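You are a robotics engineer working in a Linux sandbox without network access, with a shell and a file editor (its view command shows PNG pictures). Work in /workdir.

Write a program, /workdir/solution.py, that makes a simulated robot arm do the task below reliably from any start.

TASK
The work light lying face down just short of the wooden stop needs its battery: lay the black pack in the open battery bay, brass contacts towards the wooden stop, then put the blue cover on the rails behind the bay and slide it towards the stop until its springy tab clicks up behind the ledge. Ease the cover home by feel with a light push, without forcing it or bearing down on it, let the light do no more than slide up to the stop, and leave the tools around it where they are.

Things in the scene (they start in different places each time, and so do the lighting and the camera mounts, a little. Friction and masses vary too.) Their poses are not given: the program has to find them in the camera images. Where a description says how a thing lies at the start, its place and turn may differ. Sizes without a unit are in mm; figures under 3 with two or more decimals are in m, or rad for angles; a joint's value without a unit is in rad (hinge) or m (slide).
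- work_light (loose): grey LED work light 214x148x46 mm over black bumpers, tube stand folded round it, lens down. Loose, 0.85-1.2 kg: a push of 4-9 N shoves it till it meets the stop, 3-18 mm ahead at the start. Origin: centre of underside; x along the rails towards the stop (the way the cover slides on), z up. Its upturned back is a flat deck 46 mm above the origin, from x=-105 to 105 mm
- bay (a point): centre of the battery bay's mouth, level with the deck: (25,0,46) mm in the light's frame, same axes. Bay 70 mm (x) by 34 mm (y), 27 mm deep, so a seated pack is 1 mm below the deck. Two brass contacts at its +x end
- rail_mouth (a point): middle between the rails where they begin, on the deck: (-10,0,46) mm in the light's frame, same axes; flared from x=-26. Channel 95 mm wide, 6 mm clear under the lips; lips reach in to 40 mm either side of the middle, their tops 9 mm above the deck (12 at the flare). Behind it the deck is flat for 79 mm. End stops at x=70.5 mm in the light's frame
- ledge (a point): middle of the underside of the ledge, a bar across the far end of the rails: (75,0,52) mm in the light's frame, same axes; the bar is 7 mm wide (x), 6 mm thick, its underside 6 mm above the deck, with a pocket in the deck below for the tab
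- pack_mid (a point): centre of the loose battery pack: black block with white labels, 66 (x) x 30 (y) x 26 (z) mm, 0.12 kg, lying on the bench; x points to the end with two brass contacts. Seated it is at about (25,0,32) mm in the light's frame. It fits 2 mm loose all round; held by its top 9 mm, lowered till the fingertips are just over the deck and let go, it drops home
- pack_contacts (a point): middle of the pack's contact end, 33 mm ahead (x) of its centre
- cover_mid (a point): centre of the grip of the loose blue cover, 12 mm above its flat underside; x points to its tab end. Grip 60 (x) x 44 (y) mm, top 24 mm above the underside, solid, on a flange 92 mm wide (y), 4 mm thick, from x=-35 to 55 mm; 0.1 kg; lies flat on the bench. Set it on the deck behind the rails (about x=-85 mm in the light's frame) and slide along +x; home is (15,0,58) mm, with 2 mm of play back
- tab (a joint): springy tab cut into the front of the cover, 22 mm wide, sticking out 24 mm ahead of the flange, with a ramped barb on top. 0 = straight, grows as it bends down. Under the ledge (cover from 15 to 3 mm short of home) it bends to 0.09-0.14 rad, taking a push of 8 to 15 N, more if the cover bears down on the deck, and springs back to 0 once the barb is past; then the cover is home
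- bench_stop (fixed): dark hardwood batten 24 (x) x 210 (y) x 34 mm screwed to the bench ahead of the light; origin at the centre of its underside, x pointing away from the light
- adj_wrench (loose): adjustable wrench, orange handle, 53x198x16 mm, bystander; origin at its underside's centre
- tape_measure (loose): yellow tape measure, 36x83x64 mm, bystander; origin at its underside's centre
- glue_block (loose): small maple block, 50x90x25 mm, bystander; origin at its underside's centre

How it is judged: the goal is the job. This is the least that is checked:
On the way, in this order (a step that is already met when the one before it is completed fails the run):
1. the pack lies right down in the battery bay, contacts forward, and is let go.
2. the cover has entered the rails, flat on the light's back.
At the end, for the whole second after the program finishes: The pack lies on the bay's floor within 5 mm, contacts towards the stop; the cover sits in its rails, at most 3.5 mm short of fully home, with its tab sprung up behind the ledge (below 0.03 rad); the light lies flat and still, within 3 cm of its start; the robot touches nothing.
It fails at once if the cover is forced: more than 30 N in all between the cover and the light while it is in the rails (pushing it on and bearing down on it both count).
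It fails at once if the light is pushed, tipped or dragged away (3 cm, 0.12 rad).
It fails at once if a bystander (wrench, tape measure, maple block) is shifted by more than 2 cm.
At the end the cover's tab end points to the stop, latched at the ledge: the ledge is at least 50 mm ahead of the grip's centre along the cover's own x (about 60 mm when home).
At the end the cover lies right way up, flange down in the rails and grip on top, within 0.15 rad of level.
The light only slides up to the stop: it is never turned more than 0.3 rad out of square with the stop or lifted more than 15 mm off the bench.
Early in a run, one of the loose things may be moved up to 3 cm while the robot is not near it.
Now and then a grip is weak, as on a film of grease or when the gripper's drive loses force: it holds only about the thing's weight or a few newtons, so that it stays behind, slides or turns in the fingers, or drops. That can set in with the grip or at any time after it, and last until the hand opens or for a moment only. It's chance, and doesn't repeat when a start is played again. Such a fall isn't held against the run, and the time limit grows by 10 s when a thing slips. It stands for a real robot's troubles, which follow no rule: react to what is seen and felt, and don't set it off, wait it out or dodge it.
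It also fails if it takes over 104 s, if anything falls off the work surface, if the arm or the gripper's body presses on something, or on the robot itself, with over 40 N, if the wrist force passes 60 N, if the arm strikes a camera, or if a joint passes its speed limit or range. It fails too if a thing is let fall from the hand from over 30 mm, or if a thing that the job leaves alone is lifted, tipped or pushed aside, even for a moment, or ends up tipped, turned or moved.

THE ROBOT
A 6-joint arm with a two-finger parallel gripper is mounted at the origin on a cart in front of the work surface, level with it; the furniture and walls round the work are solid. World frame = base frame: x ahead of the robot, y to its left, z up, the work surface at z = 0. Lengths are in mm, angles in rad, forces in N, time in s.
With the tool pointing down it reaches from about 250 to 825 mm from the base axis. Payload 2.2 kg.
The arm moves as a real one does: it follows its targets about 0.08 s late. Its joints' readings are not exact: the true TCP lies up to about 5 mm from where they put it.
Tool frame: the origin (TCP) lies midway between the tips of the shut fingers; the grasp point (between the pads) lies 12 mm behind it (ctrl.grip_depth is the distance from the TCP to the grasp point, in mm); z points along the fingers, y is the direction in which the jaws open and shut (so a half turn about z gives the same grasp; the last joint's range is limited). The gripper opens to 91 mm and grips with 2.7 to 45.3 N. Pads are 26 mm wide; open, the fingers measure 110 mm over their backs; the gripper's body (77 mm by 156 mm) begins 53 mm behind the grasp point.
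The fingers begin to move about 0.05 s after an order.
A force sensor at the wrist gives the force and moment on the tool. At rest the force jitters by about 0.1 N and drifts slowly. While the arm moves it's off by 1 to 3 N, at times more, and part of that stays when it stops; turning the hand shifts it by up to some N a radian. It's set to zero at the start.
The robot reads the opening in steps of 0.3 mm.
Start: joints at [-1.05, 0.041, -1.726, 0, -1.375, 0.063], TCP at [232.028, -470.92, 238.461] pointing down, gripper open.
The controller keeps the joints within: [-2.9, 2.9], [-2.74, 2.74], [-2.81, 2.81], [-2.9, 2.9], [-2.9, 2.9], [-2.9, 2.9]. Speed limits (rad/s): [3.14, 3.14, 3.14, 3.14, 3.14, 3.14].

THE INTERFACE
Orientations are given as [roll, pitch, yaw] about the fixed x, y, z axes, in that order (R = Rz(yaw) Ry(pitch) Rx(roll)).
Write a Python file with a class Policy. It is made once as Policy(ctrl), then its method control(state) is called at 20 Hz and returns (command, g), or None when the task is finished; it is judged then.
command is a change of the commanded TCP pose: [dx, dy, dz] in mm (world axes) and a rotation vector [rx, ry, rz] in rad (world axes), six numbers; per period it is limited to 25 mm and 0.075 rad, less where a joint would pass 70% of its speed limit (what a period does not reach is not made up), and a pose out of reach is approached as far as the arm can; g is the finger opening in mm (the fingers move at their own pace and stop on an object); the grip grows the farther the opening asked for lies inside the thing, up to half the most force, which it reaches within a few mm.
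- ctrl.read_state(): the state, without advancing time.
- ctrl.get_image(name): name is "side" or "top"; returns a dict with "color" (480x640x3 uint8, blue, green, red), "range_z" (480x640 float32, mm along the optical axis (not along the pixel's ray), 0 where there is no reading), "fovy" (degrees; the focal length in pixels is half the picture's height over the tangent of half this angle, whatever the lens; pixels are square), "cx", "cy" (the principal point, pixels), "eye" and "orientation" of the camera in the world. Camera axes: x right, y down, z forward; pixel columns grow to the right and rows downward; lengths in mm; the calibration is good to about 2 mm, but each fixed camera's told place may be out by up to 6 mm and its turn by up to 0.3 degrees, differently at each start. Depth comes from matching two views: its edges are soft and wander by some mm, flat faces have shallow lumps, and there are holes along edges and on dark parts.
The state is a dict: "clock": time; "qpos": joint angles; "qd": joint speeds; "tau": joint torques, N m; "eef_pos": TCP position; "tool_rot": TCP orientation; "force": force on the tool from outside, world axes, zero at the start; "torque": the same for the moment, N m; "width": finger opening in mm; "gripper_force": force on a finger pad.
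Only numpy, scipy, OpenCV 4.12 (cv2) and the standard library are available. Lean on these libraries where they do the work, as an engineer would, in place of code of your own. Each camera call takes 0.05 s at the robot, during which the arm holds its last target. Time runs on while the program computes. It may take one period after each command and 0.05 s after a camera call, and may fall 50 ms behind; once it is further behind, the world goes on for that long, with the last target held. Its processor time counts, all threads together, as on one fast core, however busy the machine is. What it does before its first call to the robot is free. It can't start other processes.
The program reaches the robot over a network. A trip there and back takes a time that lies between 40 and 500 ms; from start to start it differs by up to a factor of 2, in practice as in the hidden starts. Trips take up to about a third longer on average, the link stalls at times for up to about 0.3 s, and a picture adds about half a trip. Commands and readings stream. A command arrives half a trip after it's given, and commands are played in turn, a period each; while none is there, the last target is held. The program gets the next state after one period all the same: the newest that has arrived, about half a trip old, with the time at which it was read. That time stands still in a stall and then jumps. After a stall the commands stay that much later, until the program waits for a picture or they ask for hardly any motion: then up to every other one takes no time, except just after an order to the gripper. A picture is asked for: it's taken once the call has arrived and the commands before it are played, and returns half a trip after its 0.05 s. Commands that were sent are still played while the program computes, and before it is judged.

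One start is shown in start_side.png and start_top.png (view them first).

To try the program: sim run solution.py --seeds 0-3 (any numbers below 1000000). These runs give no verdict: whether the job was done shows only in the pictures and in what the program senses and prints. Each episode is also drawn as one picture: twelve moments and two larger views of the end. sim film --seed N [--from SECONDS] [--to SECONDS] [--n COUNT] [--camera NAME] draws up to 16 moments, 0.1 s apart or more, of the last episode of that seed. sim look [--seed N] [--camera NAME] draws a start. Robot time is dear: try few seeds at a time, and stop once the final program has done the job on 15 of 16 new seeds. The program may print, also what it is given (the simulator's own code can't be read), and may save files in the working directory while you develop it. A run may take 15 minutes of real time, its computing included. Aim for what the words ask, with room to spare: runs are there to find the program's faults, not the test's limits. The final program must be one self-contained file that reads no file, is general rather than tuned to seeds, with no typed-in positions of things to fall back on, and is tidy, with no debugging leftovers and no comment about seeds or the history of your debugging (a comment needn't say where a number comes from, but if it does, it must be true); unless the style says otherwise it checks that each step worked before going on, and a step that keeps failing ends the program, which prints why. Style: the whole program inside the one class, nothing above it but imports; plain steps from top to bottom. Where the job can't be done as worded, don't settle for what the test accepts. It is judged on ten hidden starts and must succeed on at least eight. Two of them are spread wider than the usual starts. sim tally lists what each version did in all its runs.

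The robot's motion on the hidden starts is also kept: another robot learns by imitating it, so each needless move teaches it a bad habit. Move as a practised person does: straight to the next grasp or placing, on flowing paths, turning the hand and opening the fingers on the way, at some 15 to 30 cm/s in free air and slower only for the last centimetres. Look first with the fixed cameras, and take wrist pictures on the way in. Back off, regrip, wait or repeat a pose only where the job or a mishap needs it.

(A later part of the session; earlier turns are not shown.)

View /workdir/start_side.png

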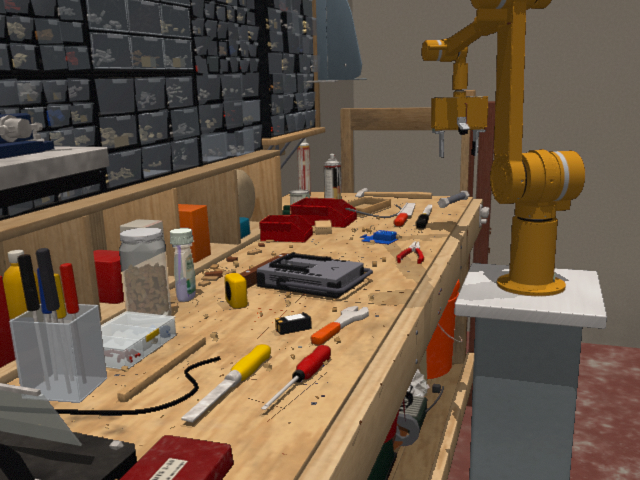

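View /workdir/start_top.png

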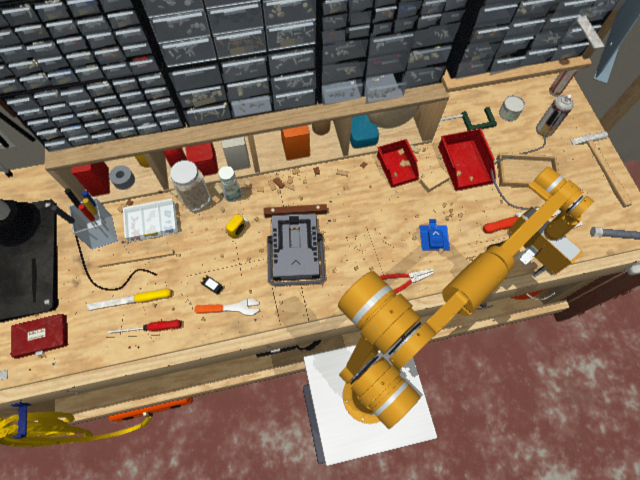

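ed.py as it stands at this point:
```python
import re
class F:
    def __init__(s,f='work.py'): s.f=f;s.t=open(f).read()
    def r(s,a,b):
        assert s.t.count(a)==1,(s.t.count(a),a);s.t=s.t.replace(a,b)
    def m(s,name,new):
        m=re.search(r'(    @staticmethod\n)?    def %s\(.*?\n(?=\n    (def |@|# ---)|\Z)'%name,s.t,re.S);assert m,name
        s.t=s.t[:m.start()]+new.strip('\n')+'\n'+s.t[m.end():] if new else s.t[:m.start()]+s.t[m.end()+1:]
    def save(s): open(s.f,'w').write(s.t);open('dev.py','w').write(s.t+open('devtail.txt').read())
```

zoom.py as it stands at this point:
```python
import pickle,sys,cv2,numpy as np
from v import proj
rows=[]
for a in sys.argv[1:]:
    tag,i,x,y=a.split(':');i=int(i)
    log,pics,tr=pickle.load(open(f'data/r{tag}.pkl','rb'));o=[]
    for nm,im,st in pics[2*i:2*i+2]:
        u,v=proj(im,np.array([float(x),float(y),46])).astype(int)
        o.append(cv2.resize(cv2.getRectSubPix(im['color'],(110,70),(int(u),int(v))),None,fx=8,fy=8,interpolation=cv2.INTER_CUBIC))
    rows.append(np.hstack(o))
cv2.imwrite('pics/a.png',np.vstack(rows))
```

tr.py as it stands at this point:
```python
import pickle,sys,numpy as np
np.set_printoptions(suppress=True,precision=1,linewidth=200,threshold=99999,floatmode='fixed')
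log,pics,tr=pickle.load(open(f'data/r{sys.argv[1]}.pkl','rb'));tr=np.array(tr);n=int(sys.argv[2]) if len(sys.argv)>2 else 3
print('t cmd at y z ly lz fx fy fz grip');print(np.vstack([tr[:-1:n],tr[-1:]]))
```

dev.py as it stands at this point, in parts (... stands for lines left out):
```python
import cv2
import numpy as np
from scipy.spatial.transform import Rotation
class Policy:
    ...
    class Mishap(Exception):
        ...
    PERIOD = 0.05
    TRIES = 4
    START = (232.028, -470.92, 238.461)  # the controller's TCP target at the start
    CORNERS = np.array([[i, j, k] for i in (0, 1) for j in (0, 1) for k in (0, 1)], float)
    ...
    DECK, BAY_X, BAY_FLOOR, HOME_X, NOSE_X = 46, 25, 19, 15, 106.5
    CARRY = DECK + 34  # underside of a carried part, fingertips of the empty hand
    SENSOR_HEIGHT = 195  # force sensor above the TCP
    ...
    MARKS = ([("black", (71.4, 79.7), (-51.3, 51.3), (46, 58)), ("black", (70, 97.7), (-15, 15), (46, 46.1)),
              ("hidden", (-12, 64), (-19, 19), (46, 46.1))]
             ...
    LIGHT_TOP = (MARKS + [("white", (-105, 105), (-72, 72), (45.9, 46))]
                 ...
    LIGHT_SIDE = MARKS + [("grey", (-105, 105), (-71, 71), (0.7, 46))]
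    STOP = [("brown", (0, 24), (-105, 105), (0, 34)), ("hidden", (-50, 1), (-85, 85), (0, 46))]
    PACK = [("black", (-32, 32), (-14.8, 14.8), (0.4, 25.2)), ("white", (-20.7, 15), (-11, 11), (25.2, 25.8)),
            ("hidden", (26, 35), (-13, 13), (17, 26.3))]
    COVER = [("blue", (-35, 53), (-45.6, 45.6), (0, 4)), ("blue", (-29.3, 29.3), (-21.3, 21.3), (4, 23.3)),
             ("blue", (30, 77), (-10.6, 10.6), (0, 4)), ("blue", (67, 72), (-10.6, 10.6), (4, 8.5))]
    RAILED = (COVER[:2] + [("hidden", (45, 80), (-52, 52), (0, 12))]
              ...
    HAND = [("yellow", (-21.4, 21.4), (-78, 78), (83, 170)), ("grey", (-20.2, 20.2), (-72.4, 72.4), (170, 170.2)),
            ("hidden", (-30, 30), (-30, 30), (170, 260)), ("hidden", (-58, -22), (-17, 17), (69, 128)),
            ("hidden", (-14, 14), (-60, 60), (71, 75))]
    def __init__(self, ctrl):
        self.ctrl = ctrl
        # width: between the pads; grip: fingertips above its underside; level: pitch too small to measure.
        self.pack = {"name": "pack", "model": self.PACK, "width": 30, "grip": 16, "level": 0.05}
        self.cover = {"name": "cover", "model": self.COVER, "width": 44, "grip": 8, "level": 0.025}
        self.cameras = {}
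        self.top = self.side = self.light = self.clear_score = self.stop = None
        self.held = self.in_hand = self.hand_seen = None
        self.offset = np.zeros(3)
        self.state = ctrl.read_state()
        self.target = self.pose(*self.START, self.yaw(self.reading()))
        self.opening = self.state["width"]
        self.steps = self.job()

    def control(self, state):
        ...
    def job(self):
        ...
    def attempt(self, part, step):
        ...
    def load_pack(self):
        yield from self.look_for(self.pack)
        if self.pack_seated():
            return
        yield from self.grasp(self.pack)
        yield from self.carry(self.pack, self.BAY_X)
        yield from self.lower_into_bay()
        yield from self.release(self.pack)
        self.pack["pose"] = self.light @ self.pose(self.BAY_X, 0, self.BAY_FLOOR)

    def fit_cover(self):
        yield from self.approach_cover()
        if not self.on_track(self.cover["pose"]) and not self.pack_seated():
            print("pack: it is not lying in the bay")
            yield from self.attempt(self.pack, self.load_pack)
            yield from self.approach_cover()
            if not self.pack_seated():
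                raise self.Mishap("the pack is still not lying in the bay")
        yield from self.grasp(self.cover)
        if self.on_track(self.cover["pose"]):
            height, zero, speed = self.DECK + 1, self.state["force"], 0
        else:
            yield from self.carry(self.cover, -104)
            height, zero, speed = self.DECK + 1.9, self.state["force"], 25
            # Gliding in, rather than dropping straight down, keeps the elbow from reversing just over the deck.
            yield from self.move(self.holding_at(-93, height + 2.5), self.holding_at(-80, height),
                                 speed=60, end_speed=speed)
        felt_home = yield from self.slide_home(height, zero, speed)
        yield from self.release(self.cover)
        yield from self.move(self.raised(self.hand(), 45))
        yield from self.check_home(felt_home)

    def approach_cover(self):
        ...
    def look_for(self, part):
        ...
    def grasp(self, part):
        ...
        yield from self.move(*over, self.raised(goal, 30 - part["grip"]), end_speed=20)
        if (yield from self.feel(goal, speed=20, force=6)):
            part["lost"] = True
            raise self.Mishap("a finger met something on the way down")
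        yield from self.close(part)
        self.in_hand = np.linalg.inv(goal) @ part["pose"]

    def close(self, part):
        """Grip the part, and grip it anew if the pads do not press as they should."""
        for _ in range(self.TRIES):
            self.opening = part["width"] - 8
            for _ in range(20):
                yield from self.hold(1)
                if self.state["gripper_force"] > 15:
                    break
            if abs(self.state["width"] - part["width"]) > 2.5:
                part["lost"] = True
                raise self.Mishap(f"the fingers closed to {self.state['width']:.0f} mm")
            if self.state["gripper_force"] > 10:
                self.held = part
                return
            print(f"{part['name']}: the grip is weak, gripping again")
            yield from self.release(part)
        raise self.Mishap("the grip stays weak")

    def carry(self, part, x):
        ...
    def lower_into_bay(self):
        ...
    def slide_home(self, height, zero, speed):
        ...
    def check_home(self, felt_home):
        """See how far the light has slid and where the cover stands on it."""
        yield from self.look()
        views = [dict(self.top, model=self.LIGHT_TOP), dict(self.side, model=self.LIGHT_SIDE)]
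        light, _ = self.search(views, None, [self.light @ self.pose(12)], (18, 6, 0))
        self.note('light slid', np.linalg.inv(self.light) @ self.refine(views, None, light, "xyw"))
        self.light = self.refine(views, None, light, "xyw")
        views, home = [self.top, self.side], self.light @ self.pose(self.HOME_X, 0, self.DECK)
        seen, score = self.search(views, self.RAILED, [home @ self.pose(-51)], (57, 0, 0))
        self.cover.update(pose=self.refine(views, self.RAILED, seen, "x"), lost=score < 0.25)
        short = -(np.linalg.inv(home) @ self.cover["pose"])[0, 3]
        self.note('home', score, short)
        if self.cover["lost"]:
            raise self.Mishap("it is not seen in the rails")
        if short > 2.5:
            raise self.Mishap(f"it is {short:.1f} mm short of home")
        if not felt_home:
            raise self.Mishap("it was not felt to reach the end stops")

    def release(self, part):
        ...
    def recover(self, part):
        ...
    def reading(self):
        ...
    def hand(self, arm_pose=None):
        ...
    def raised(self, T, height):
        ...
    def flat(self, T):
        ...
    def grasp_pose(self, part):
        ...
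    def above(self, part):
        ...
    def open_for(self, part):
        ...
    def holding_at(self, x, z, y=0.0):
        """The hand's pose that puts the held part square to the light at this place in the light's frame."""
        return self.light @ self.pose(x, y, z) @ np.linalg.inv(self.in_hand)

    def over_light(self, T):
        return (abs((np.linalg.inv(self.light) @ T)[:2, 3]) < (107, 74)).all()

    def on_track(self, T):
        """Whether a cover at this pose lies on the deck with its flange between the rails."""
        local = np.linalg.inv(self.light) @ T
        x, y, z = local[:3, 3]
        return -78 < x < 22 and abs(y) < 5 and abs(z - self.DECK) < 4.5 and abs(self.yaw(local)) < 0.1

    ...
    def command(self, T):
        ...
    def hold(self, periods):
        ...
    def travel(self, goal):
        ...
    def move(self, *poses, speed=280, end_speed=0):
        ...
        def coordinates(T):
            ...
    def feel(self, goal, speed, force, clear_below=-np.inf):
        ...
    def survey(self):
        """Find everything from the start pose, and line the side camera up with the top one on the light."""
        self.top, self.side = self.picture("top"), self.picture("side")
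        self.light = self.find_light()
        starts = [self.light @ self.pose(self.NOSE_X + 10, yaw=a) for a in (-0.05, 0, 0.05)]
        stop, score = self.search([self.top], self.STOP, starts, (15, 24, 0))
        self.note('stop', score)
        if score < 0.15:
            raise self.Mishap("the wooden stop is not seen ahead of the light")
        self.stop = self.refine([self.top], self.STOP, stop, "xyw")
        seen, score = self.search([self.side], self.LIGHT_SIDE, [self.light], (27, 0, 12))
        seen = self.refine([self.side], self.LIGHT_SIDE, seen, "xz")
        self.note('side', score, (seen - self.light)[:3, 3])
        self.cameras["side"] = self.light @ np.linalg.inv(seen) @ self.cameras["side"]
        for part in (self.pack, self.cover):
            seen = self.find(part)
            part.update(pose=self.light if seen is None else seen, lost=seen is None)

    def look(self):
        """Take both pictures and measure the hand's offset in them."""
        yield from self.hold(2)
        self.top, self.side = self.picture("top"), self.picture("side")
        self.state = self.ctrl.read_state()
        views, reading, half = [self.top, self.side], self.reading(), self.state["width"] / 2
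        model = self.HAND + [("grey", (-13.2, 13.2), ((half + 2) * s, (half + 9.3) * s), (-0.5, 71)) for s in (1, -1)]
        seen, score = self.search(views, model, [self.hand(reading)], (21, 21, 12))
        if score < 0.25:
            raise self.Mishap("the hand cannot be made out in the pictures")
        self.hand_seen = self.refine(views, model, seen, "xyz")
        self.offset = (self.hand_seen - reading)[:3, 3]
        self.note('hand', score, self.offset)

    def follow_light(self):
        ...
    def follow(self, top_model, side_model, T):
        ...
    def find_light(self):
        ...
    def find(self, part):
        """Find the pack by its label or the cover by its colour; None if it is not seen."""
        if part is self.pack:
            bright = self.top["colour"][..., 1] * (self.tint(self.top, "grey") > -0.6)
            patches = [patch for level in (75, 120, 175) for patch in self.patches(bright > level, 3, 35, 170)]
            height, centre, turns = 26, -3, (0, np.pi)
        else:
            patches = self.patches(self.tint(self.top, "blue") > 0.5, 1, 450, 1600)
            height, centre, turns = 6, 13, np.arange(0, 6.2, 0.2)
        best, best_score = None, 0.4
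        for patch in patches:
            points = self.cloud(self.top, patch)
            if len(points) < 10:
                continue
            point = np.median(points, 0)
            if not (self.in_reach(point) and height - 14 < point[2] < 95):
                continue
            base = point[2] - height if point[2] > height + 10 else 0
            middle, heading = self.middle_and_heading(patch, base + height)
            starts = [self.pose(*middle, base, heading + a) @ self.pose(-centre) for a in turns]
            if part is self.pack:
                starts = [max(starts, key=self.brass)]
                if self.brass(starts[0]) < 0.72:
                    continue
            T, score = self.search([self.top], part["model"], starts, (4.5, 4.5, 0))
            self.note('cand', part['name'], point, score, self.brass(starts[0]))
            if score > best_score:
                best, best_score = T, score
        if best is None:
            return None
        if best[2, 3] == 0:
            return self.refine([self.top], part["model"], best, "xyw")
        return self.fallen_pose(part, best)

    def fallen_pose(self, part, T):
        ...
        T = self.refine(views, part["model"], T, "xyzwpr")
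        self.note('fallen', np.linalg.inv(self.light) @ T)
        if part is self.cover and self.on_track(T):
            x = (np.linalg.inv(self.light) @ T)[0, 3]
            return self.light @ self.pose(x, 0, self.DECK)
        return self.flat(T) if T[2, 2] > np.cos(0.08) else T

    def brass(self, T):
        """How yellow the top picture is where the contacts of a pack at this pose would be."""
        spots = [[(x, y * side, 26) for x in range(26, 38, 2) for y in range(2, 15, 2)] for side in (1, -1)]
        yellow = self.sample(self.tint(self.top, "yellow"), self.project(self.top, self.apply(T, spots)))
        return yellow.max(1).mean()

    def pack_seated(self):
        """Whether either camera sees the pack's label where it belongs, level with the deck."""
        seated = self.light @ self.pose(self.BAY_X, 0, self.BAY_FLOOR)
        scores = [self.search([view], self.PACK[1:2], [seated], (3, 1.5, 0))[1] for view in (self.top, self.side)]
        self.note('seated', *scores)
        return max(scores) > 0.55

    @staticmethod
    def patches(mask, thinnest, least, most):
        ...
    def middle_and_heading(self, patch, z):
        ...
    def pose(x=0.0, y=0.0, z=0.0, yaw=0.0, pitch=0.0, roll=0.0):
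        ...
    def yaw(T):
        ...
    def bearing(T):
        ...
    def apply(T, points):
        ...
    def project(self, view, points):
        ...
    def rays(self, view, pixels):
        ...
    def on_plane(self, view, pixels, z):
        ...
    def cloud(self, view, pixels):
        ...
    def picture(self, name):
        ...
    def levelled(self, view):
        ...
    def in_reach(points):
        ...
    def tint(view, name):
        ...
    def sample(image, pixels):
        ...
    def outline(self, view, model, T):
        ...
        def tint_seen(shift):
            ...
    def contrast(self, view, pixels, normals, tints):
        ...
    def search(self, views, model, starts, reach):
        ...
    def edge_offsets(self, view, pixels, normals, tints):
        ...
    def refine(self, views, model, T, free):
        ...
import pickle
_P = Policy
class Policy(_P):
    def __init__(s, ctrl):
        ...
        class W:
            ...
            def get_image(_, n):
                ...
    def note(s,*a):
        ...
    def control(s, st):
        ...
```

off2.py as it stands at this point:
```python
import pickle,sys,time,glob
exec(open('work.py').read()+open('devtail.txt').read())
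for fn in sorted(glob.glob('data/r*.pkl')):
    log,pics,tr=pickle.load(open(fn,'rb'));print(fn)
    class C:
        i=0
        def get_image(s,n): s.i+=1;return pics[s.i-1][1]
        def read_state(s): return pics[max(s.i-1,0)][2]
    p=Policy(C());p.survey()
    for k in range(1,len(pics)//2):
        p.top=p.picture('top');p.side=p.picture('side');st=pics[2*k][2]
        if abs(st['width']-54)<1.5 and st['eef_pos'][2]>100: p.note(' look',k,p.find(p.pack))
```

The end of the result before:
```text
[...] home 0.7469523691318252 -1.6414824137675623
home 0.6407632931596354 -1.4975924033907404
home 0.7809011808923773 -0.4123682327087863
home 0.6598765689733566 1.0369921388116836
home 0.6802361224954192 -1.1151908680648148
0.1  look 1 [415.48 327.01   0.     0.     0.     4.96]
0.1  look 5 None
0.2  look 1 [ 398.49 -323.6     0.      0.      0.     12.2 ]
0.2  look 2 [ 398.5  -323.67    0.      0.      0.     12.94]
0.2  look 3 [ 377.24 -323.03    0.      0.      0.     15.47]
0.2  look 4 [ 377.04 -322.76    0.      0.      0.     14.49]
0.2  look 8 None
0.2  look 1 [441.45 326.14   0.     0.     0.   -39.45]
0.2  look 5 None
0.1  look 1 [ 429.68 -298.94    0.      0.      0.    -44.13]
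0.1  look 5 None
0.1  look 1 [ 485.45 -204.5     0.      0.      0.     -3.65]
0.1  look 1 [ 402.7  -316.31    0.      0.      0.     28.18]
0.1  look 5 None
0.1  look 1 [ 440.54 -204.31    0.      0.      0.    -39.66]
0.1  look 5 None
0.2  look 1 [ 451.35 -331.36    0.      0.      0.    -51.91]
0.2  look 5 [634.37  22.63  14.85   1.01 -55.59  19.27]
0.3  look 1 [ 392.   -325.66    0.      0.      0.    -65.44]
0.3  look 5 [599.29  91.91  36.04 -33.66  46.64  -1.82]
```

```bash
cd /workdir; cat > e6.py <<'E'
from ed import F
f=F()
f.r("        best, best_score = None, 0.4\n","        best = None\n")
f.r("height, centre, turns = 26, -3, (0, np.pi)","height, centre, turns, best_score = 26, -3, (0, np.pi), 0.5")
f.r("height, centre, turns = 6, 13, np.arange(0, 6.2, 0.2)","height, centre, turns, best_score = 6, 13, np.arange(0, 6.2, 0.2), 0.4")
f.r("if short > 2.5:","if short > 2:")
f.r('''        if self.pack_seated():
            return''','''        if self.pack["pose"][2, 3] < self.BAY_FLOOR + 4 and self.over_light(self.pack["pose"]) and self.pack_seated():
            return''')
f.save()
E
python3 e6.py
mk(){ cp dev.py $1; cat >> $1 <<E
_Q=Policy
class Policy(_Q):
    n=0;m=0
    def drop(s,T,part):
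        yield from s.move(T,speed=50);yield from s.hold(4)
        s.held=None;s.opening=part['width']+14;yield from s.hold(14)
        yield from s.move(s.raised(s.hand(),25))
        s.opening=part['width']-8;yield from s.hold(14);s.held=part;yield from s.hold(3)
    def lower_into_bay(s):
        s.n+=1
        if s.n==1:
            $2
        yield from super().lower_into_bay()
    def carry(s,part,x):
        yield from super().carry(part,x)
        if part is s.cover:
            s.m+=1
            if s.m==1:
                $3
E
}
mk xa.py "yield from s.drop(s.holding_at(-62,70,10)@s.pose(yaw=.3),s.pack)" "yield from s.drop(s.holding_at(-84,62,8)@s.pose(yaw=.15),s.cover)"
mk xb.py "yield from s.drop(s.holding_at(14,56,0),s.pack)" "s.in_hand=s.in_hand@s.pose(24)"
mk xc.py "s.in_hand=s.in_hand@s.pose(0,5)" "yield from s.drop(s.holding_at(-116,56,0),s.cover)"
sed -i 's/s.in_hand=s.in_hand@s.pose(24)/s.stop=s.stop@s.pose(-30);s.HOME_X=-14/' xb.py; cat >> xb.py <<'E'
    def check_home(s,f):
        if s.HOME_X!=15: s.HOME_X=15;s.stop=s.stop@s.pose(30)
        yield from super().check_home(f)
E
(sim run xa.py --seeds 10; sim run xb.py --seeds 11; sim run xc.py --seeds 12) | grep -vE "light top|follow|used|inhand score|change|hand 0.[0-9]* \[ *[-0-9. ]*\]$^"
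```

```text
seed 10: ran (55.11 s, 1.42 s of it while the program computed)
  peaks (forces smoothed over 0.04 s; joint_speed as a share of its limit): {'wrist_N': 8.76, 'joint_speed': 0.31}
  printed:
    0.0 light 0.72
    0.0 stop 0.49
    0.0 side 0.41 [-0.3   0.05 -4.66]
    0.0 cand pack [ 441.42 -639.45   34.9 ] 0.16 1.17
    0.0 cand pack [435.48 454.32  21.45] 0.82 1.01
    0.0 cand pack [ 441.42 -639.45   34.9 ] 0.16 1.17
    0.0 cand pack [434.55 454.97  21.72] 0.84 1.01
    0.0 cand pack [434.55 454.06  21.89] 0.83 1.02
    0.0 cand cover [ 451.81 -245.23    7.56] 0.99 -0.57
    4.8 hand 0.45 [ 1.72  1.27 -0.2 ]
    4.8 cand pack [436.98 454.78  19.55] 0.82 1.03
    4.8 cand pack [436.   455.58  19.96] 0.84 1.04
    4.8 cand pack [436.3  453.88  20.92] 0.83 1.04
    11.4 hand 0.77 [ 2.64  1.24 -0.7 ]
    11.5 inhand 0.49 [ -0.39  -0.   -14.56  -0.    -1.32   0.  ]
    pack: it slipped out of the fingers
    18.3 hand 0.77 [ 2.87  0.55 -1.17]
    18.3 cand pack [ 577.28 -129.54   49.54] 0.36 1.41
    18.3 cand pack [ 598.58 -105.99   52.98] 0.47 0.84
    18.3 cand pack [ 577.43 -131.35   49.27] 0.36 1.4
    18.3 cand pack [444.3  -36.95  73.16] 0.56 0.93
    18.3 fallen [-68.73  11.06  46.43  -0.35   0.08  29.7 ]
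    23.0 hand 0.77 [ 3.18  1.25 -1.02]
    23.0 inhand 0.5 [  1.55  -0.   -16.02   0.    -0.76  -0.  ]
    25.2 bay False [-0.01 -0.24 -0.2 ]
    27.8 hand 0.75 [ 3.18  0.09 -1.07]
    27.8 seated 0.97 0.59
    32.9 hand 0.77 [ 2.37  0.89 -0.89]
    32.9 inhand 0.82 [-0.1   0.   -7.31  0.    1.18 -0.  ]
    cover: it slipped out of the fingers
    38.4 hand 0.78 [ 2.77  0.29 -1.27]
    38.4 cand cover [439.13 -34.8   51.38] 0.77 -0.69
    38.4 fallen [-84.92   9.3   46.65   0.39  -0.64  12.35]
    38.4 seated 0.97 0.57
    42.9 hand 0.78 [ 2.38  1.07 -0.91]
    43.0 inhand 0.82 [ 0.62  0.   -8.17  0.    0.95  0.  ]
    52.1 slide 11.61 0.47 4.15 True [-5.58  0.78  4.45]
    53.6 hand 0.81 [ 3.02  1.29 -0.9 ]
    53.6 light slid [10.78  0.92  0.    0.    0.   -0.46]
    53.6 home 0.6 -1.41
    Done: the pack is in the bay and the cover is home.
    tag 72877
seed 10 drawn, picture: /workdir/pics/film_21_10.png
1 run
seed 11: ran (51.73 s, 1.44 s of it while the program computed)
  peaks (forces smoothed over 0.04 s; joint_speed as a share of its limit): {'wrist_N': 13.41, 'joint_speed': 0.32}
  printed:
    0.0 light 0.86
    0.0 stop 0.48
    0.0 side 0.52 [23.74 -6.04 -2.47]
    0.0 cand pack [495.79 323.75  20.49] 0.75 1.1
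    0.0 cand pack [495.67 323.23  20.64] 0.77 1.11
    0.0 cand pack [495.67 323.37  20.76] 0.78 1.09
    0.0 cand cover [ 401.58 -312.97    9.67] 0.93 -0.87
    4.8 hand 0.71 [-11.68  -0.45   0.01]
    4.8 cand pack [569.6   76.99  36.54] 0.44 1.44
    4.8 cand pack [501.37 302.3   23.02] 0.78 1.12
    4.8 cand pack [499.98 302.32  23.12] 0.74 1.13
    4.8 cand pack [499.2  301.87  23.32] 0.78 1.13
    10.3 hand 0.7 [-10.84   0.24  -0.48]
    10.4 inhand 0.62 [ -0.99   0.   -13.45   0.    -0.89  -0.  ]
    pack: it slipped out of the fingers
    15.7 hand 0.87 [-10.83   0.53   0.34]
    15.7 cand pack [575.24  96.98  39.32] 0.51 1.54
    15.7 cand pack [580.88  95.34  36.2 ] 0.53 1.5
    15.7 fallen [  99.6   -28.48   12.83    2.1    21.39 -144.99]
    15.7 seated 0.72 -0.04
    18.5 hand 0.61 [-9.92  2.78  0.02]
    18.5 seated 0.73 -0.03
    24.8 hand 0.63 [-11.5   -0.76   0.11]
    24.8 inhand 0.86 [-1.11  0.   -6.57 -0.    1.03 -0.  ]
    cover: it is slipping in the fingers
    35.6 hand 0.7 [-10.66  -0.14  -0.48]
    35.6 light slid [0.94 0.23 0.   0.   0.   0.73]
    35.6 home 0.94 16.18
    cover: it is 16.2 mm short of home
    41.8 slide 14.9 -10.53 9.11 False [-9.57 -1.69  9.99]
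    43.4 hand 0.73 [-10.96   0.31  -0.43]
    43.4 light slid [14.5  -0.14  0.    0.    0.    0.08]
    43.4 home 0.86 7.4
    cover: it is 7.4 mm short of home
    48.5 slide 0.4 2.98 4.11 True [-5.62  0.5  -9.83]
    50.2 hand 0.73 [-11.    -0.08  -0.52]
    50.2 light slid [ 0.76 -0.31  0.    0.    0.    1.19]
    50.2 home 0.91 -0.92
    Done: the pack is in the bay and the cover is home.
    tag 84571
seed 11 drawn, picture: /workdir/pics/film_22_11.png
1 run
seed 12: ran (56.28 s, 1.4 s of it while the program computed)
  peaks (forces smoothed over 0.04 s; joint_speed as a share of its limit): {'wrist_N': 15.81, 'joint_speed': 0.38}
  printed:
    0.0 light 0.86
    0.0 stop 0.48
    0.0 side 0.82 [ 7.51 -1.38 -3.49]
    0.0 cand pack [535.53 285.34  23.7 ] 0.79 1.05
    0.0 cand pack [534.31 285.82  24.72] 0.8 1.04
    0.0 cand pack [534.31 285.34  24.75] 0.77 1.06
    0.0 cand cover [ 441.29 -270.21    8.12] 0.99 -0.63
    4.7 hand 0.72 [-4.63  3.23 -0.85]
    4.7 cand pack [555.58 294.44  23.77] 0.8 1.07
    4.7 cand pack [554.3  294.9   24.17] 0.8 1.07
    4.7 cand pack [555.96 294.1   24.08] 0.78 1.07
    10.8 hand 0.76 [-3.98  3.94 -1.72]
    10.9 inhand 0.77 [ -1.37   0.   -13.16  -0.    -1.79   0.  ]
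    12.1 bay True [-1.05  0.35  6.45]
    12.3 rim [-4.88  0.3  17.22] [-0.16  0.9  -0.04] [  7.56 -12.84] 47.25
    pack: caught on the rim of the bay, stepping aside
    13.8 bay True [-1.37 -0.16  4.49]
    14.1 rim [-4.03 -0.7  13.78] [-0.27  0.79 -0.05] [ 4.15 -8.82] 47.01
    pack: caught on the rim of the bay, stepping aside
    16.7 bay False [ 0.21 -0.02  0.08]
    19.7 hand 0.77 [-3.17  5.8  -1.64]
    19.7 seated 0.98 0.76
    25.3 hand 0.75 [-4.13  3.61 -1.02]
    25.4 inhand 0.9 [ 1.33  0.   -7.8   0.    0.94 -0.  ]
    cover: it slipped out of the fingers
    30.8 hand 0.85 [-3.8   4.49 -1.23]
    30.8 cand cover [314.94  62.61  24.1 ] 0.86 -0.83
    30.8 fallen [-181.09    0.27   10.79    4.1   -31.23    0.72]
    30.8 seated 0.98 0.77
    cover: it slipped out of the fingers
    37.6 hand 0.83 [-4.05  4.72 -1.06]
    37.6 cand cover [308.3   60.47  21.69] 0.97 -0.81
    37.6 fallen [-186.69   -2.88   10.47    3.8   -29.16    1.31]
    37.6 seated 0.32 0.76
    43.5 hand 0.72 [-4.63  3.61 -1.07]
    43.5 inhand 0.88 [ 0.26  0.   -7.95 -0.    2.29  0.  ]
    52.9 slide 12.46 2.28 9.26 True [-8.34 -1.37 -0.78]
    54.7 hand 0.82 [-4.12  3.75 -1.5 ]
    54.7 light slid [13.87 -0.36  0.    0.    0.    3.05]
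    54.7 home 0.84 -1.42
    Done: the pack is in the bay and the cover is home.
    tag 80899
seed 12 drawn, picture: /workdir/pics/film_23_12.png
1 run
```

```bash
cd /workdir; python3 zoom.py 84571:3:520:110 84571:4:520:110 72877:3:500:-50; python3 tr.py 84571 6 | tail -32
```

View /workdir/pics/a.png

View /workdir/pics/film_23_12.png

```text
 [ 31.5   2.0   1.0   0.0   1.9   0.0   0.0  -0.0   0.2  -0.0  22.6   0.0 -14.0]
 [ 31.8   3.3   2.5  -0.1   1.9   0.0   0.0   0.5   0.1  -0.1  22.6   0.0 -14.0]
 [ 32.1   4.7   3.8  -0.1   1.9   0.0   0.0   0.3  -0.0   0.2  22.6   0.0 -14.0]
 [ 32.4   6.0   5.2  -0.1   1.9   0.0   0.0   0.1  -0.2   0.2  22.6   0.0 -14.0]
 [ 32.7   7.4   6.6  -0.1   1.9   0.0   0.0   0.2   0.1   0.4  22.6   0.0 -14.0]
 [ 33.0   8.7   7.9  -0.1   1.9   0.0   0.0   0.2   0.3   0.1  22.6   0.0 -14.0]
 [ 33.3  10.1   9.3  -0.1   1.9   0.0   0.0   0.1   0.1   0.1  22.6   0.0 -14.0]
 [ 33.6  11.4  10.6  -0.1   1.9   0.0   0.0   0.3   0.1  -0.2  22.6   0.0 -14.0]
 [ 33.9  12.8  12.0  -0.1   1.9   0.0   0.0   0.3  -0.0   0.2  22.6   0.0 -14.0]
 [ 38.2 -29.7 -31.3  -0.1  -0.3   0.0   0.0  -0.0  -0.1   0.1  22.6   0.0  29.9]
 [ 38.5 -27.3 -30.9  -0.3  -0.3   0.0   0.0  -2.8   0.3   8.1  22.6   0.0  29.9]
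 [ 38.8 -24.9 -29.4  -0.4  -0.3   0.0   0.4  -5.5   0.1   9.8  22.7   0.0  29.9]
 [ 39.1 -22.5 -27.4  -0.6  -0.3   0.0   0.8  -6.2  -0.2   8.6  22.7   0.0  29.9]
 [ 39.4 -20.1 -24.9  -0.5  -0.3   0.0   1.1  -5.3   0.1   7.0  22.7   0.0  29.9]
 [ 39.7 -17.7 -22.8  -0.7  -0.3   0.0   1.2  -5.0   0.2   5.7  22.7   0.0  29.9]
 [ 40.0 -15.3 -20.4  -0.7  -0.3   0.0   1.2  -5.1  -0.2   5.8  22.7   0.0  29.9]
 [ 40.3 -12.9 -18.0  -0.7  -0.3   0.0   1.2  -4.9  -0.4   5.8  22.7   0.0  29.9]
 [ 40.6 -10.5 -15.6  -0.7  -0.3   0.0   1.2  -4.8  -0.0   6.0  22.7   0.0  29.9]
 [ 40.9  -8.8 -13.3  -0.7  -0.2   0.0   1.2  -4.9  -0.3   6.1  22.7   0.0  29.9]
 [ 41.2  -7.4 -12.1  -0.7  -0.2   0.0   1.2  -6.2  -0.6   6.8  22.7   0.0  29.9]
 [ 41.5  -6.1 -11.1  -0.8  -0.2   0.0   1.2  -8.2  -0.9   8.0  22.7   0.0  29.9]
 [ 45.8  -7.8  -7.9  -0.1  -0.3   0.0   0.0   0.0   0.0   0.0  22.6   0.0  15.4]
 [ 46.1  -6.5  -8.0  -0.1  -0.3   0.0   0.0  -0.1   0.1   0.1  22.6   0.0  15.4]
 [ 46.4  -5.1  -8.0  -0.0  -0.4   0.0   0.0  -1.4  -0.2   4.2  22.6   0.0  15.4]
 [ 46.7  -3.8  -7.5   0.3  -0.3  -0.0   0.2  -3.8  -1.8   5.1  22.7   0.0  15.4]
 [ 47.0  -2.4  -5.0   0.4  -0.1  -0.0   0.2  -2.2   1.0  -0.5  22.7   0.0  15.4]
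 [ 47.3  -1.1  -3.0  -0.4   0.0  -0.0   0.2  -1.9   1.5  -5.1  22.8   1.0  15.4]
 [ 47.6   0.3  -1.2  -0.6   0.2  -0.0   0.2  -0.6   0.3  -9.9  22.7   1.0  15.4]
 [ 47.9   1.6   0.1  -0.5   0.4  -0.0   0.2  -2.0  -0.2 -11.1  22.6   1.0  15.4]
 [ 48.2   3.0   1.5  -0.2   0.9  -0.0   0.2  -3.0   0.0 -11.4  22.6   1.0  15.4]
 [ 48.5   4.3   3.0   0.1   1.1  -0.0   0.2  -5.0   0.4 -10.1  22.6   1.0  15.4]
 [ 48.5   4.5   3.0   0.0   1.1  -0.0   0.2  -5.6   0.5  -9.8  22.6   1.0  15.4]]
```

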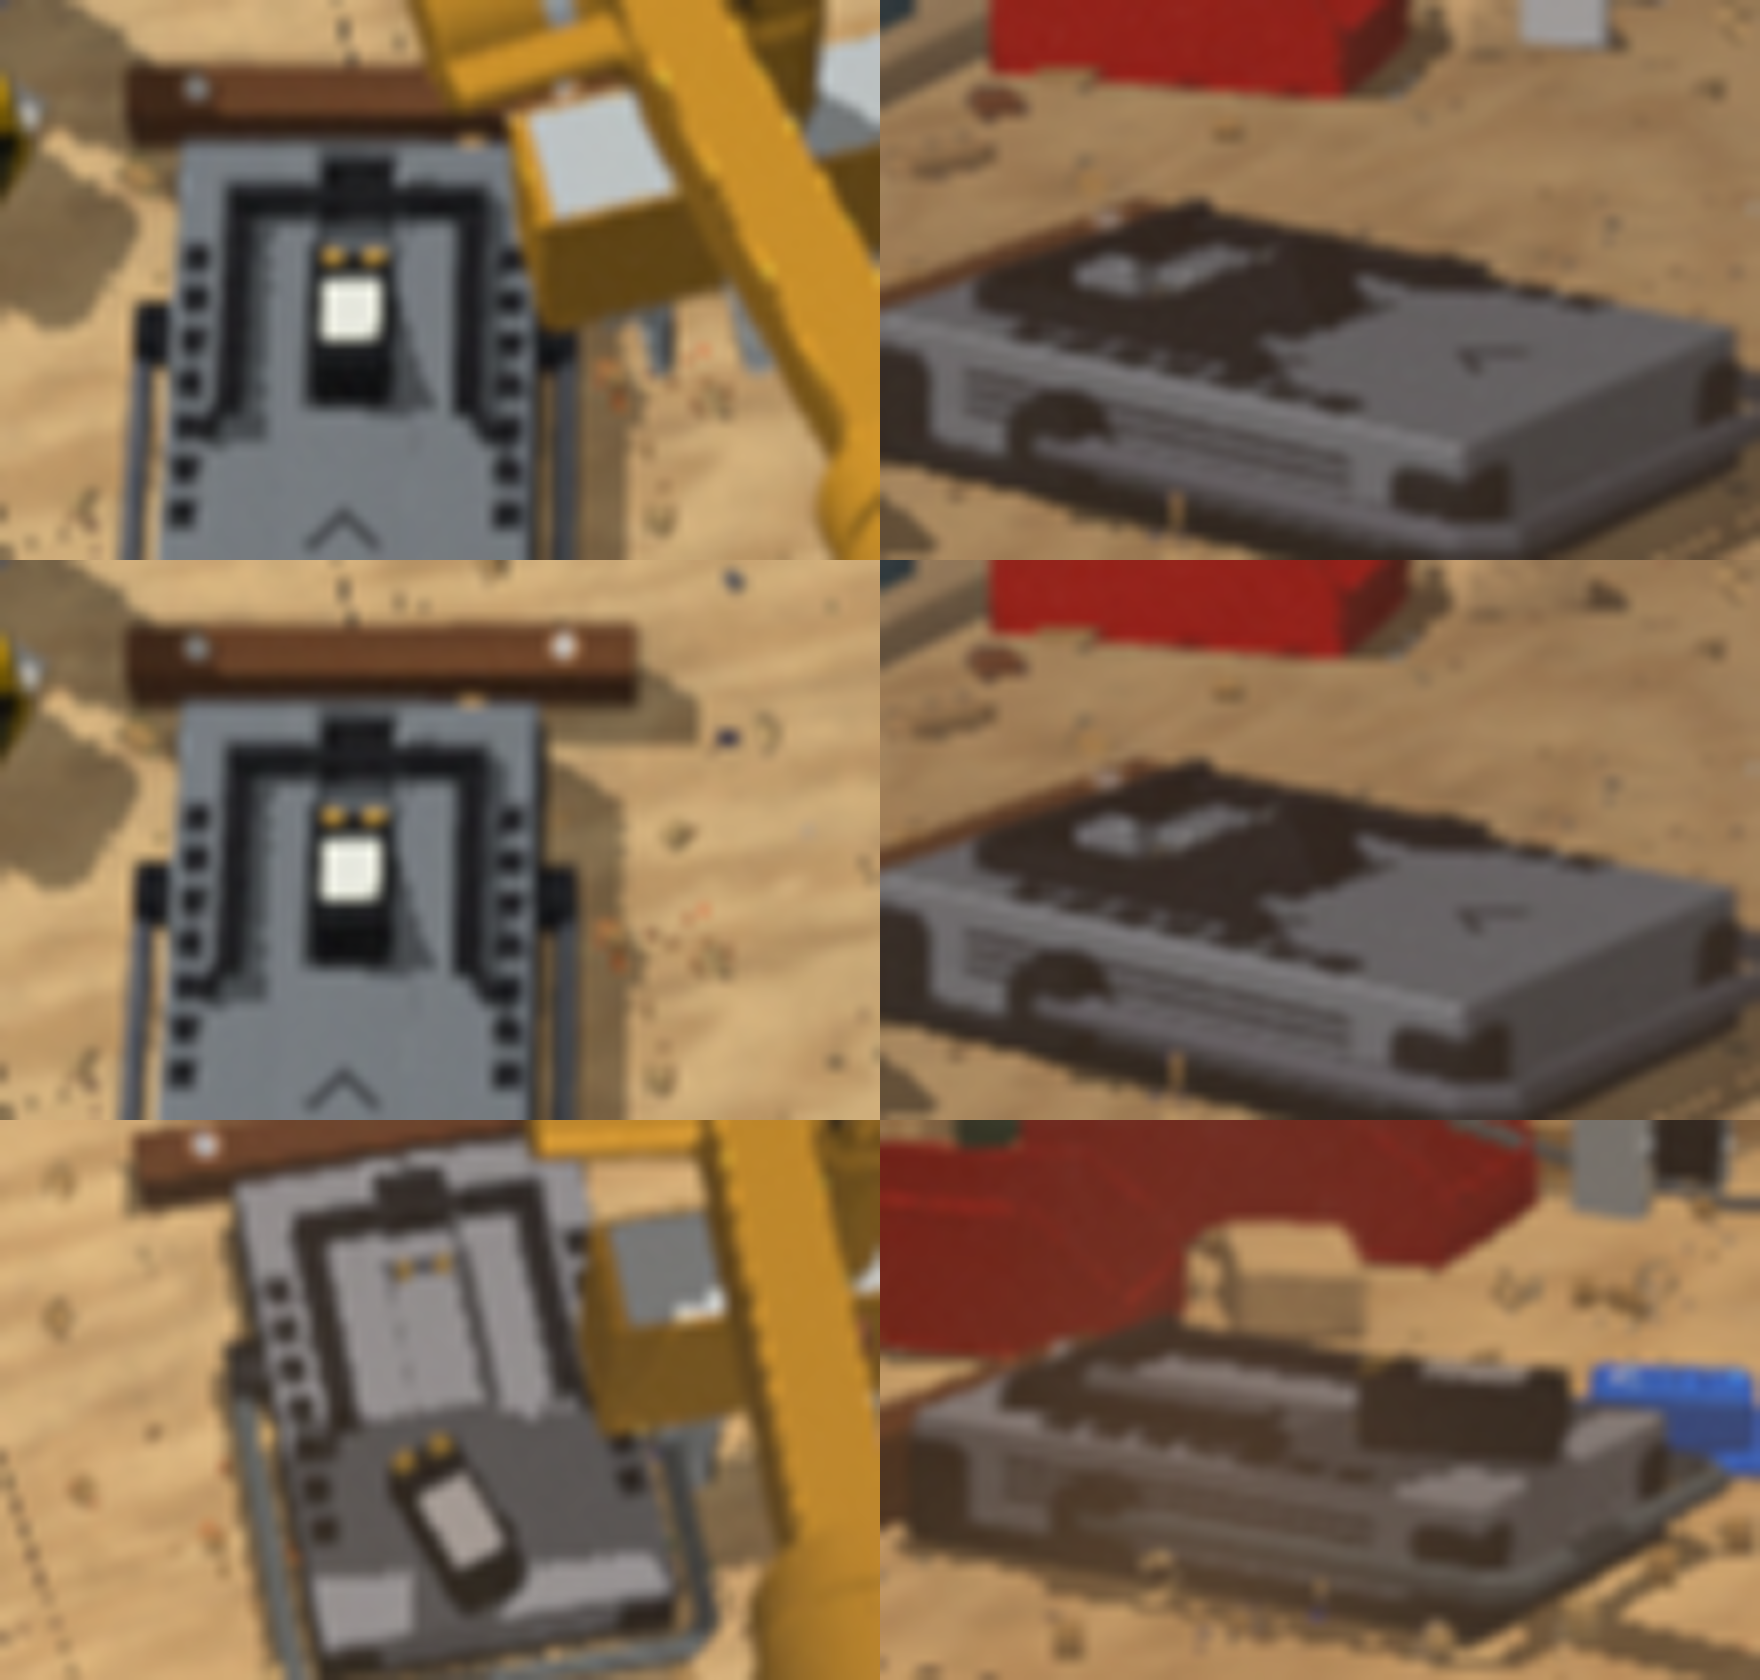

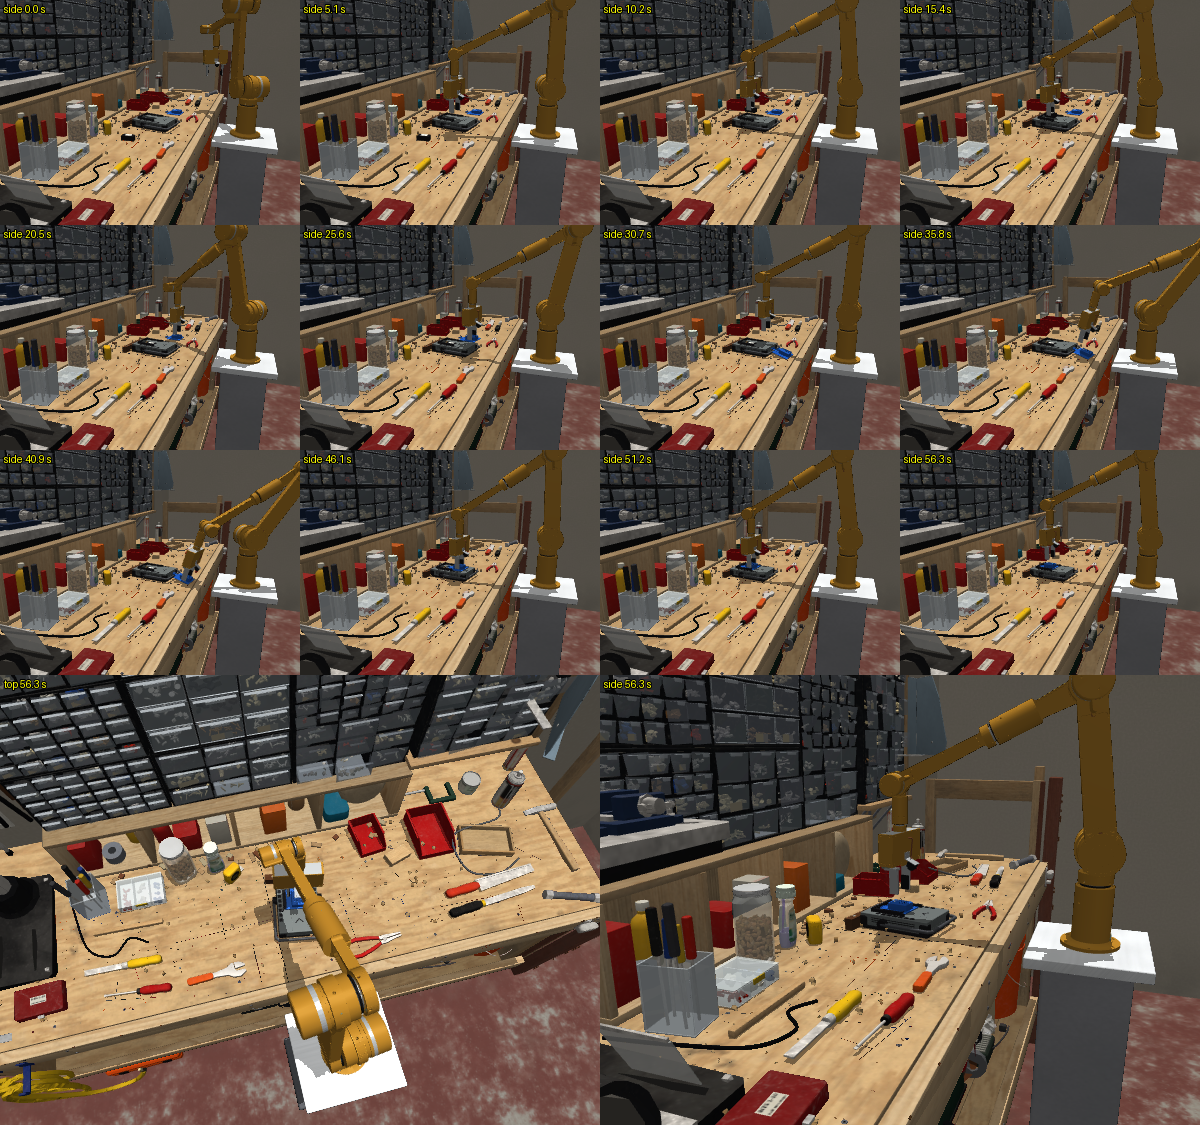

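```bash
cd /workdir; cat > e7.py <<'E'
from ed import F
f=F()
f.r('''        if self.pack["pose"][2, 3] < self.BAY_FLOOR + 4 and self.over_light(self.pack["pose"]) and self.pack_seated():
            return''','''        self.pack_checked = self.over_bay(self.pack["pose"]) and self.pack_seated()
        if self.pack_checked:
            return''')
f.r('''        if not self.on_track(self.cover["pose"]) and not self.pack_seated():
            print("pack: it is not lying in the bay")
            yield from self.attempt(self.pack, self.load_pack)
            yield from self.approach_cover()
            if not self.pack_seated():
                raise self.Mishap("the pack is still not lying in the bay")
''','''        if not (self.pack_checked or self.pack_seated()):
            print("pack: it is not seen lying right down in the bay")
            yield from self.attempt(self.pack, self.load_pack)
            raise self.Mishap("it had to wait for the pack")
        self.pack_checked = True
''')
f.r("        self.offset = np.zeros(3)\n","        self.pack_checked = False\n        self.offset = np.zeros(3)\n")
f.r('''        scores = [self.search([view], self.PACK[1:2], [seated], (3, 1.5, 0))[1] for view in (self.top, self.side)]
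        self.note('seated', *scores)
        return max(scores) > 0.55''','''        top, side = (self.search([view], self.PACK[1:2], [seated], (3, 1.5, 0))[1] for view in (self.top, self.side))
        self.note('seated', top, side)
        return top > 0.82 or side > 0.55''')
f.r('''    def on_track(''','''    def over_bay(self, T):
        return (abs((np.linalg.inv(self.light) @ T)[:2, 3] - (self.BAY_X, 0)) < (25, 6)).all()

    def on_track(''')
f.m('brass','''
    def brass(self, T):
        """How much yellower than the ground ahead of them the contacts of a pack at this pose look."""
        def yellow(xs):
            spots = [[(x, y * side, 26) for x in xs for y in range(2, 15, 2)] for side in (1, -1)]
            return self.sample(self.tint(self.top, "yellow"), self.project(self.top, self.apply(T, spots)))

        return yellow(range(22, 38, 2)).max(1).min() - np.median(yellow(range(42, 50, 2)))
''')
f.r("self.brass(starts[0]) < 0.72","self.brass(starts[0]) < 0.22")
f.r('''            starts = [self.pose(*middle, base, heading + a) @ self.pose(-centre) for a in turns]
''','''            if self.over_bay(self.pose(*middle)) and base < self.DECK - 8:
                heading = self.yaw(self.light)
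            starts = [self.pose(*middle, base, heading + a) @ self.pose(-centre) for a in turns]
''')
f.r("[self.light], (27, 0, 12))","[self.light], (36, 0, 12))")
f.r("(21, 21, 12))","(24, 24, 12))")
f.r('''        yield from self.grasp(self.cover)
        if self.on_track(self.cover["pose"]):
            height''','''        if self.on_track(self.cover["pose"]):
            yield from self.grasp_in_rails()
            height''')
f.r('''        else:
            yield from self.carry(self.cover''','''        else:
            yield from self.grasp(self.cover)
            yield from self.carry(self.cover''')
f.r('''    def close(self''','''    def grasp_in_rails(self):
        """Take hold of the cover again, coming in from behind so that the arm is already moving its way."""
        goal = self.grasp_pose(self.cover)
        self.open_for(self.cover)
        yield from self.travel(goal @ self.pose(-22, 0, 36))
        yield from self.move(goal @ self.pose(-8, 0, 2), goal, speed=40)
        yield from self.close(self.cover)
        self.in_hand = np.linalg.inv(goal) @ self.cover["pose"]

    def close(self''')
f.save()
E
python3 e7.py; sed -i "s/if abs(st\['width'\]-54)<1.5/if abs(st['width']-54)<1.5 and k<len(pics)\/\/2-1/" off2.py; python3 off2.py | grep -E "look|cand pack|data" | awk '{printf "%s%s",($0~/cand/? " ("$(NF-1)","$NF")" : "\n"$0),""}'
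mk(){ cp dev.py $1; sed -n '/^_Q=Policy/,$p' $2 >> $1; }; mk xb2.py xb.py; echo; sim run xb2.py --seeds 11 | grep -vE "light top|follow|used|inhand score|change"; python3 tr.py 84571 6 | tail -22
```

```text

data/r59908.pkl (0.85,0.63) (0.83,0.62) (0.86,0.63) (0.87,0.63) (0.87,0.65) (0.86,0.66)
0.1  look 1 [415.48 327.01   0.     0.     0.     4.96]
data/r60576.pkl (0.82,0.56) (0.82,0.56) (0.81,0.56) (0.82,0.56) (0.76,0.55) (0.82,0.56)
0.2  look 1 [ 398.49 -323.6     0.      0.      0.     12.2 ] (0.82,0.55) (0.82,0.56) (0.81,0.55)
0.2  look 2 [ 398.5  -323.67    0.      0.      0.     12.94] (0.79,0.57)
0.2  look 3 [ 377.24 -323.03    0.      0.      0.     15.47] (0.8,0.6) (0.82,0.6) (0.81,0.57)
0.2  look 4 [ 377.04 -322.76    0.      0.      0.     14.49]
data/r60778.pkl (0.87,0.58) (0.86,0.6) (0.87,0.58) (0.87,0.59) (0.86,0.61) (0.86,0.59)
0.2  look 1 [441.45 326.14   0.     0.     0.   -39.45]
data/r61875.pkl (0.86,0.52) (0.84,0.51) (0.85,0.5) (0.86,0.51) (0.84,0.52) (0.85,0.52)
0.1  look 1 [ 429.68 -298.94    0.      0.      0.    -44.13]
data/r62098.pkl (0.76,0.48) (0.82,0.48) (0.76,0.47)
data/r72877.pkl (0.16,0.85) (0.82,0.49) (0.16,0.85) (0.84,0.48) (0.83,0.49) (0.82,0.5) (0.84,0.52) (0.83,0.51)
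0.1  look 1 [436.61 454.38   0.     0.     0.     3.87] (0.56,0.89)
0.1  look 3 [448.66 -37.17  46.43   0.     0.    13.31]
data/r75826.pkl (0.81,0.59) (0.89,0.59) (0.84,0.59) (0.81,0.58) (0.9,0.58) (0.83,0.59)
0.1  look 1 [ 485.45 -204.5     0.      0.      0.     -3.65]
data/r77709.pkl (0.78,0.45) (0.72,0.45) (0.78,0.44) (0.77,0.44) (0.75,0.47) (0.78,0.45)
0.1  look 1 [ 402.7  -316.31    0.      0.      0.     28.18]
data/r80899.pkl (0.79,0.51) (0.8,0.5) (0.77,0.52) (0.8,0.55) (0.8,0.55) (0.78,0.55)
0.2  look 1 [556.85 294.73   0.     0.     0.     8.42]
data/r84571.pkl (0.75,0.61) (0.77,0.62) (0.78,0.61) (0.44,0.4) (0.78,0.61) (0.74,0.62) (0.15,0.45) (0.78,0.62)
0.2  look 1 [501.8  302.08   0.     0.     0.     3.53] (0.51,1.55) (0.67,0.57) (0.53,1.55) (0.67,0.55) (0.69,0.9)
0.2  look 3 [505.15 147.32  33.61  -7.08  42.86 -28.31]
0.2  look 7 None
data/r85489.pkl (0.8,0.64) (0.83,0.58) (0.74,0.65) (0.76,0.62) (0.85,0.62) (0.75,0.62)
0.1  look 1 [ 440.54 -204.31    0.      0.      0.    -39.66]
data/r86618.pkl (0.86,0.59) (0.81,0.57) (0.83,0.55) (0.88,0.52) (0.83,0.54) (0.84,0.56)
0.2  look 1 [ 451.35 -331.36    0.      0.      0.    -51.91]
data/r87888.pkl (0.8,0.57) (0.8,0.56) (0.83,0.58) (0.82,0.6) (0.77,0.59) (0.82,0.58)
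0.3  look 1 [ 392.   -325.66    0.      0.      0.    -65.44]
seed 11: ran (50.58 s, 1.23 s of it while the program computed)
  peaks (forces smoothed over 0.04 s; joint_speed as a share of its limit): {'wrist_N': 36.5, 'joint_speed': 0.7}
  printed:
    0.0 light 0.86
    0.0 stop 0.48
    0.0 side 0.52 [23.74 -6.04 -2.47]
    0.0 cand pack [495.79 323.75  20.49] 0.75 0.61
    0.0 cand pack [495.67 323.23  20.64] 0.77 0.62
    0.0 cand pack [495.67 323.37  20.76] 0.78 0.61
    0.0 cand cover [ 401.58 -312.97    9.67] 0.93 0.09
    4.6 hand 0.71 [-11.67  -0.45   0.02]
    4.6 cand pack [569.81  73.91  40.08] 0.44 0.39
    4.6 cand pack [500.32 301.96  24.28] 0.78 0.61
    4.6 cand pack [499.13 301.96  24.68] 0.74 0.61
    4.6 cand pack [429.99 230.62  41.53] 0.14 0.45
    4.6 cand pack [498.76 301.41  24.86] 0.78 0.62
    10.0 hand 0.7 [-10.85   0.24  -0.48]
    10.1 inhand 0.63 [ -1.01  -0.   -13.43   0.    -0.74   0.  ]
    pack: it slipped out of the fingers
    15.5 hand 0.87 [-10.87   0.51   0.35]
    15.5 cand pack [573.11  95.03  43.28] 0.51 1.56
    15.5 cand pack [516.12 147.17  54.8 ] 0.67 0.61
    15.5 cand pack [516.07 145.99  54.47] 0.68 0.57
    15.5 cand pack [514.81 146.8   55.44] 0.7 0.88
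    15.5 fallen [17.21 -1.12 33.48 -6.58 43.1  -3.47]
    15.5 seated 0.72 -0.04
    20.2 hand 0.68 [-11.3   -0.46  -0.61]
    20.3 inhand 0.4 [-18.09  -1.66 -19.88  -6.68  84.35  -0.12]
    23.9 bay False [-0.76  0.34  0.07]
    27.7 hand 0.71 [-10.29   1.85   0.34]
    27.7 seated 1.0 0.65
    cover: a finger met something on the way down
    31.5 hand 0.75 [-9.18  2.59  0.87]
    33.1 hand 0.71 [-8.76  2.91  1.09]
    33.1 cand cover [ 401.38 -313.06   10.77] 0.96 0.1
    cover: a finger met something on the way down
    38.3 hand 0.72 [-9.39  2.71  1.07]
    39.9 hand 0.72 [-8.73  2.87  1.08]
    39.9 cand cover [ 402.55 -313.21    9.95] 0.94 0.1
    cover: a finger met something on the way down
    45.0 hand 0.72 [-9.25  2.75  1.08]
    46.7 hand 0.71 [-8.75  2.91  1.06]
    46.7 cand cover [ 403.73 -313.86    8.43] 0.93 0.16
    cover: a finger met something on the way down
    Stopped: the cover could not be fitted in 4 tries
    tag 84571
seed 11 drawn, picture: /workdir/pics/film_24_11.png
1 run
t cmd at y z ly lz fx fy fz grip
[]
```

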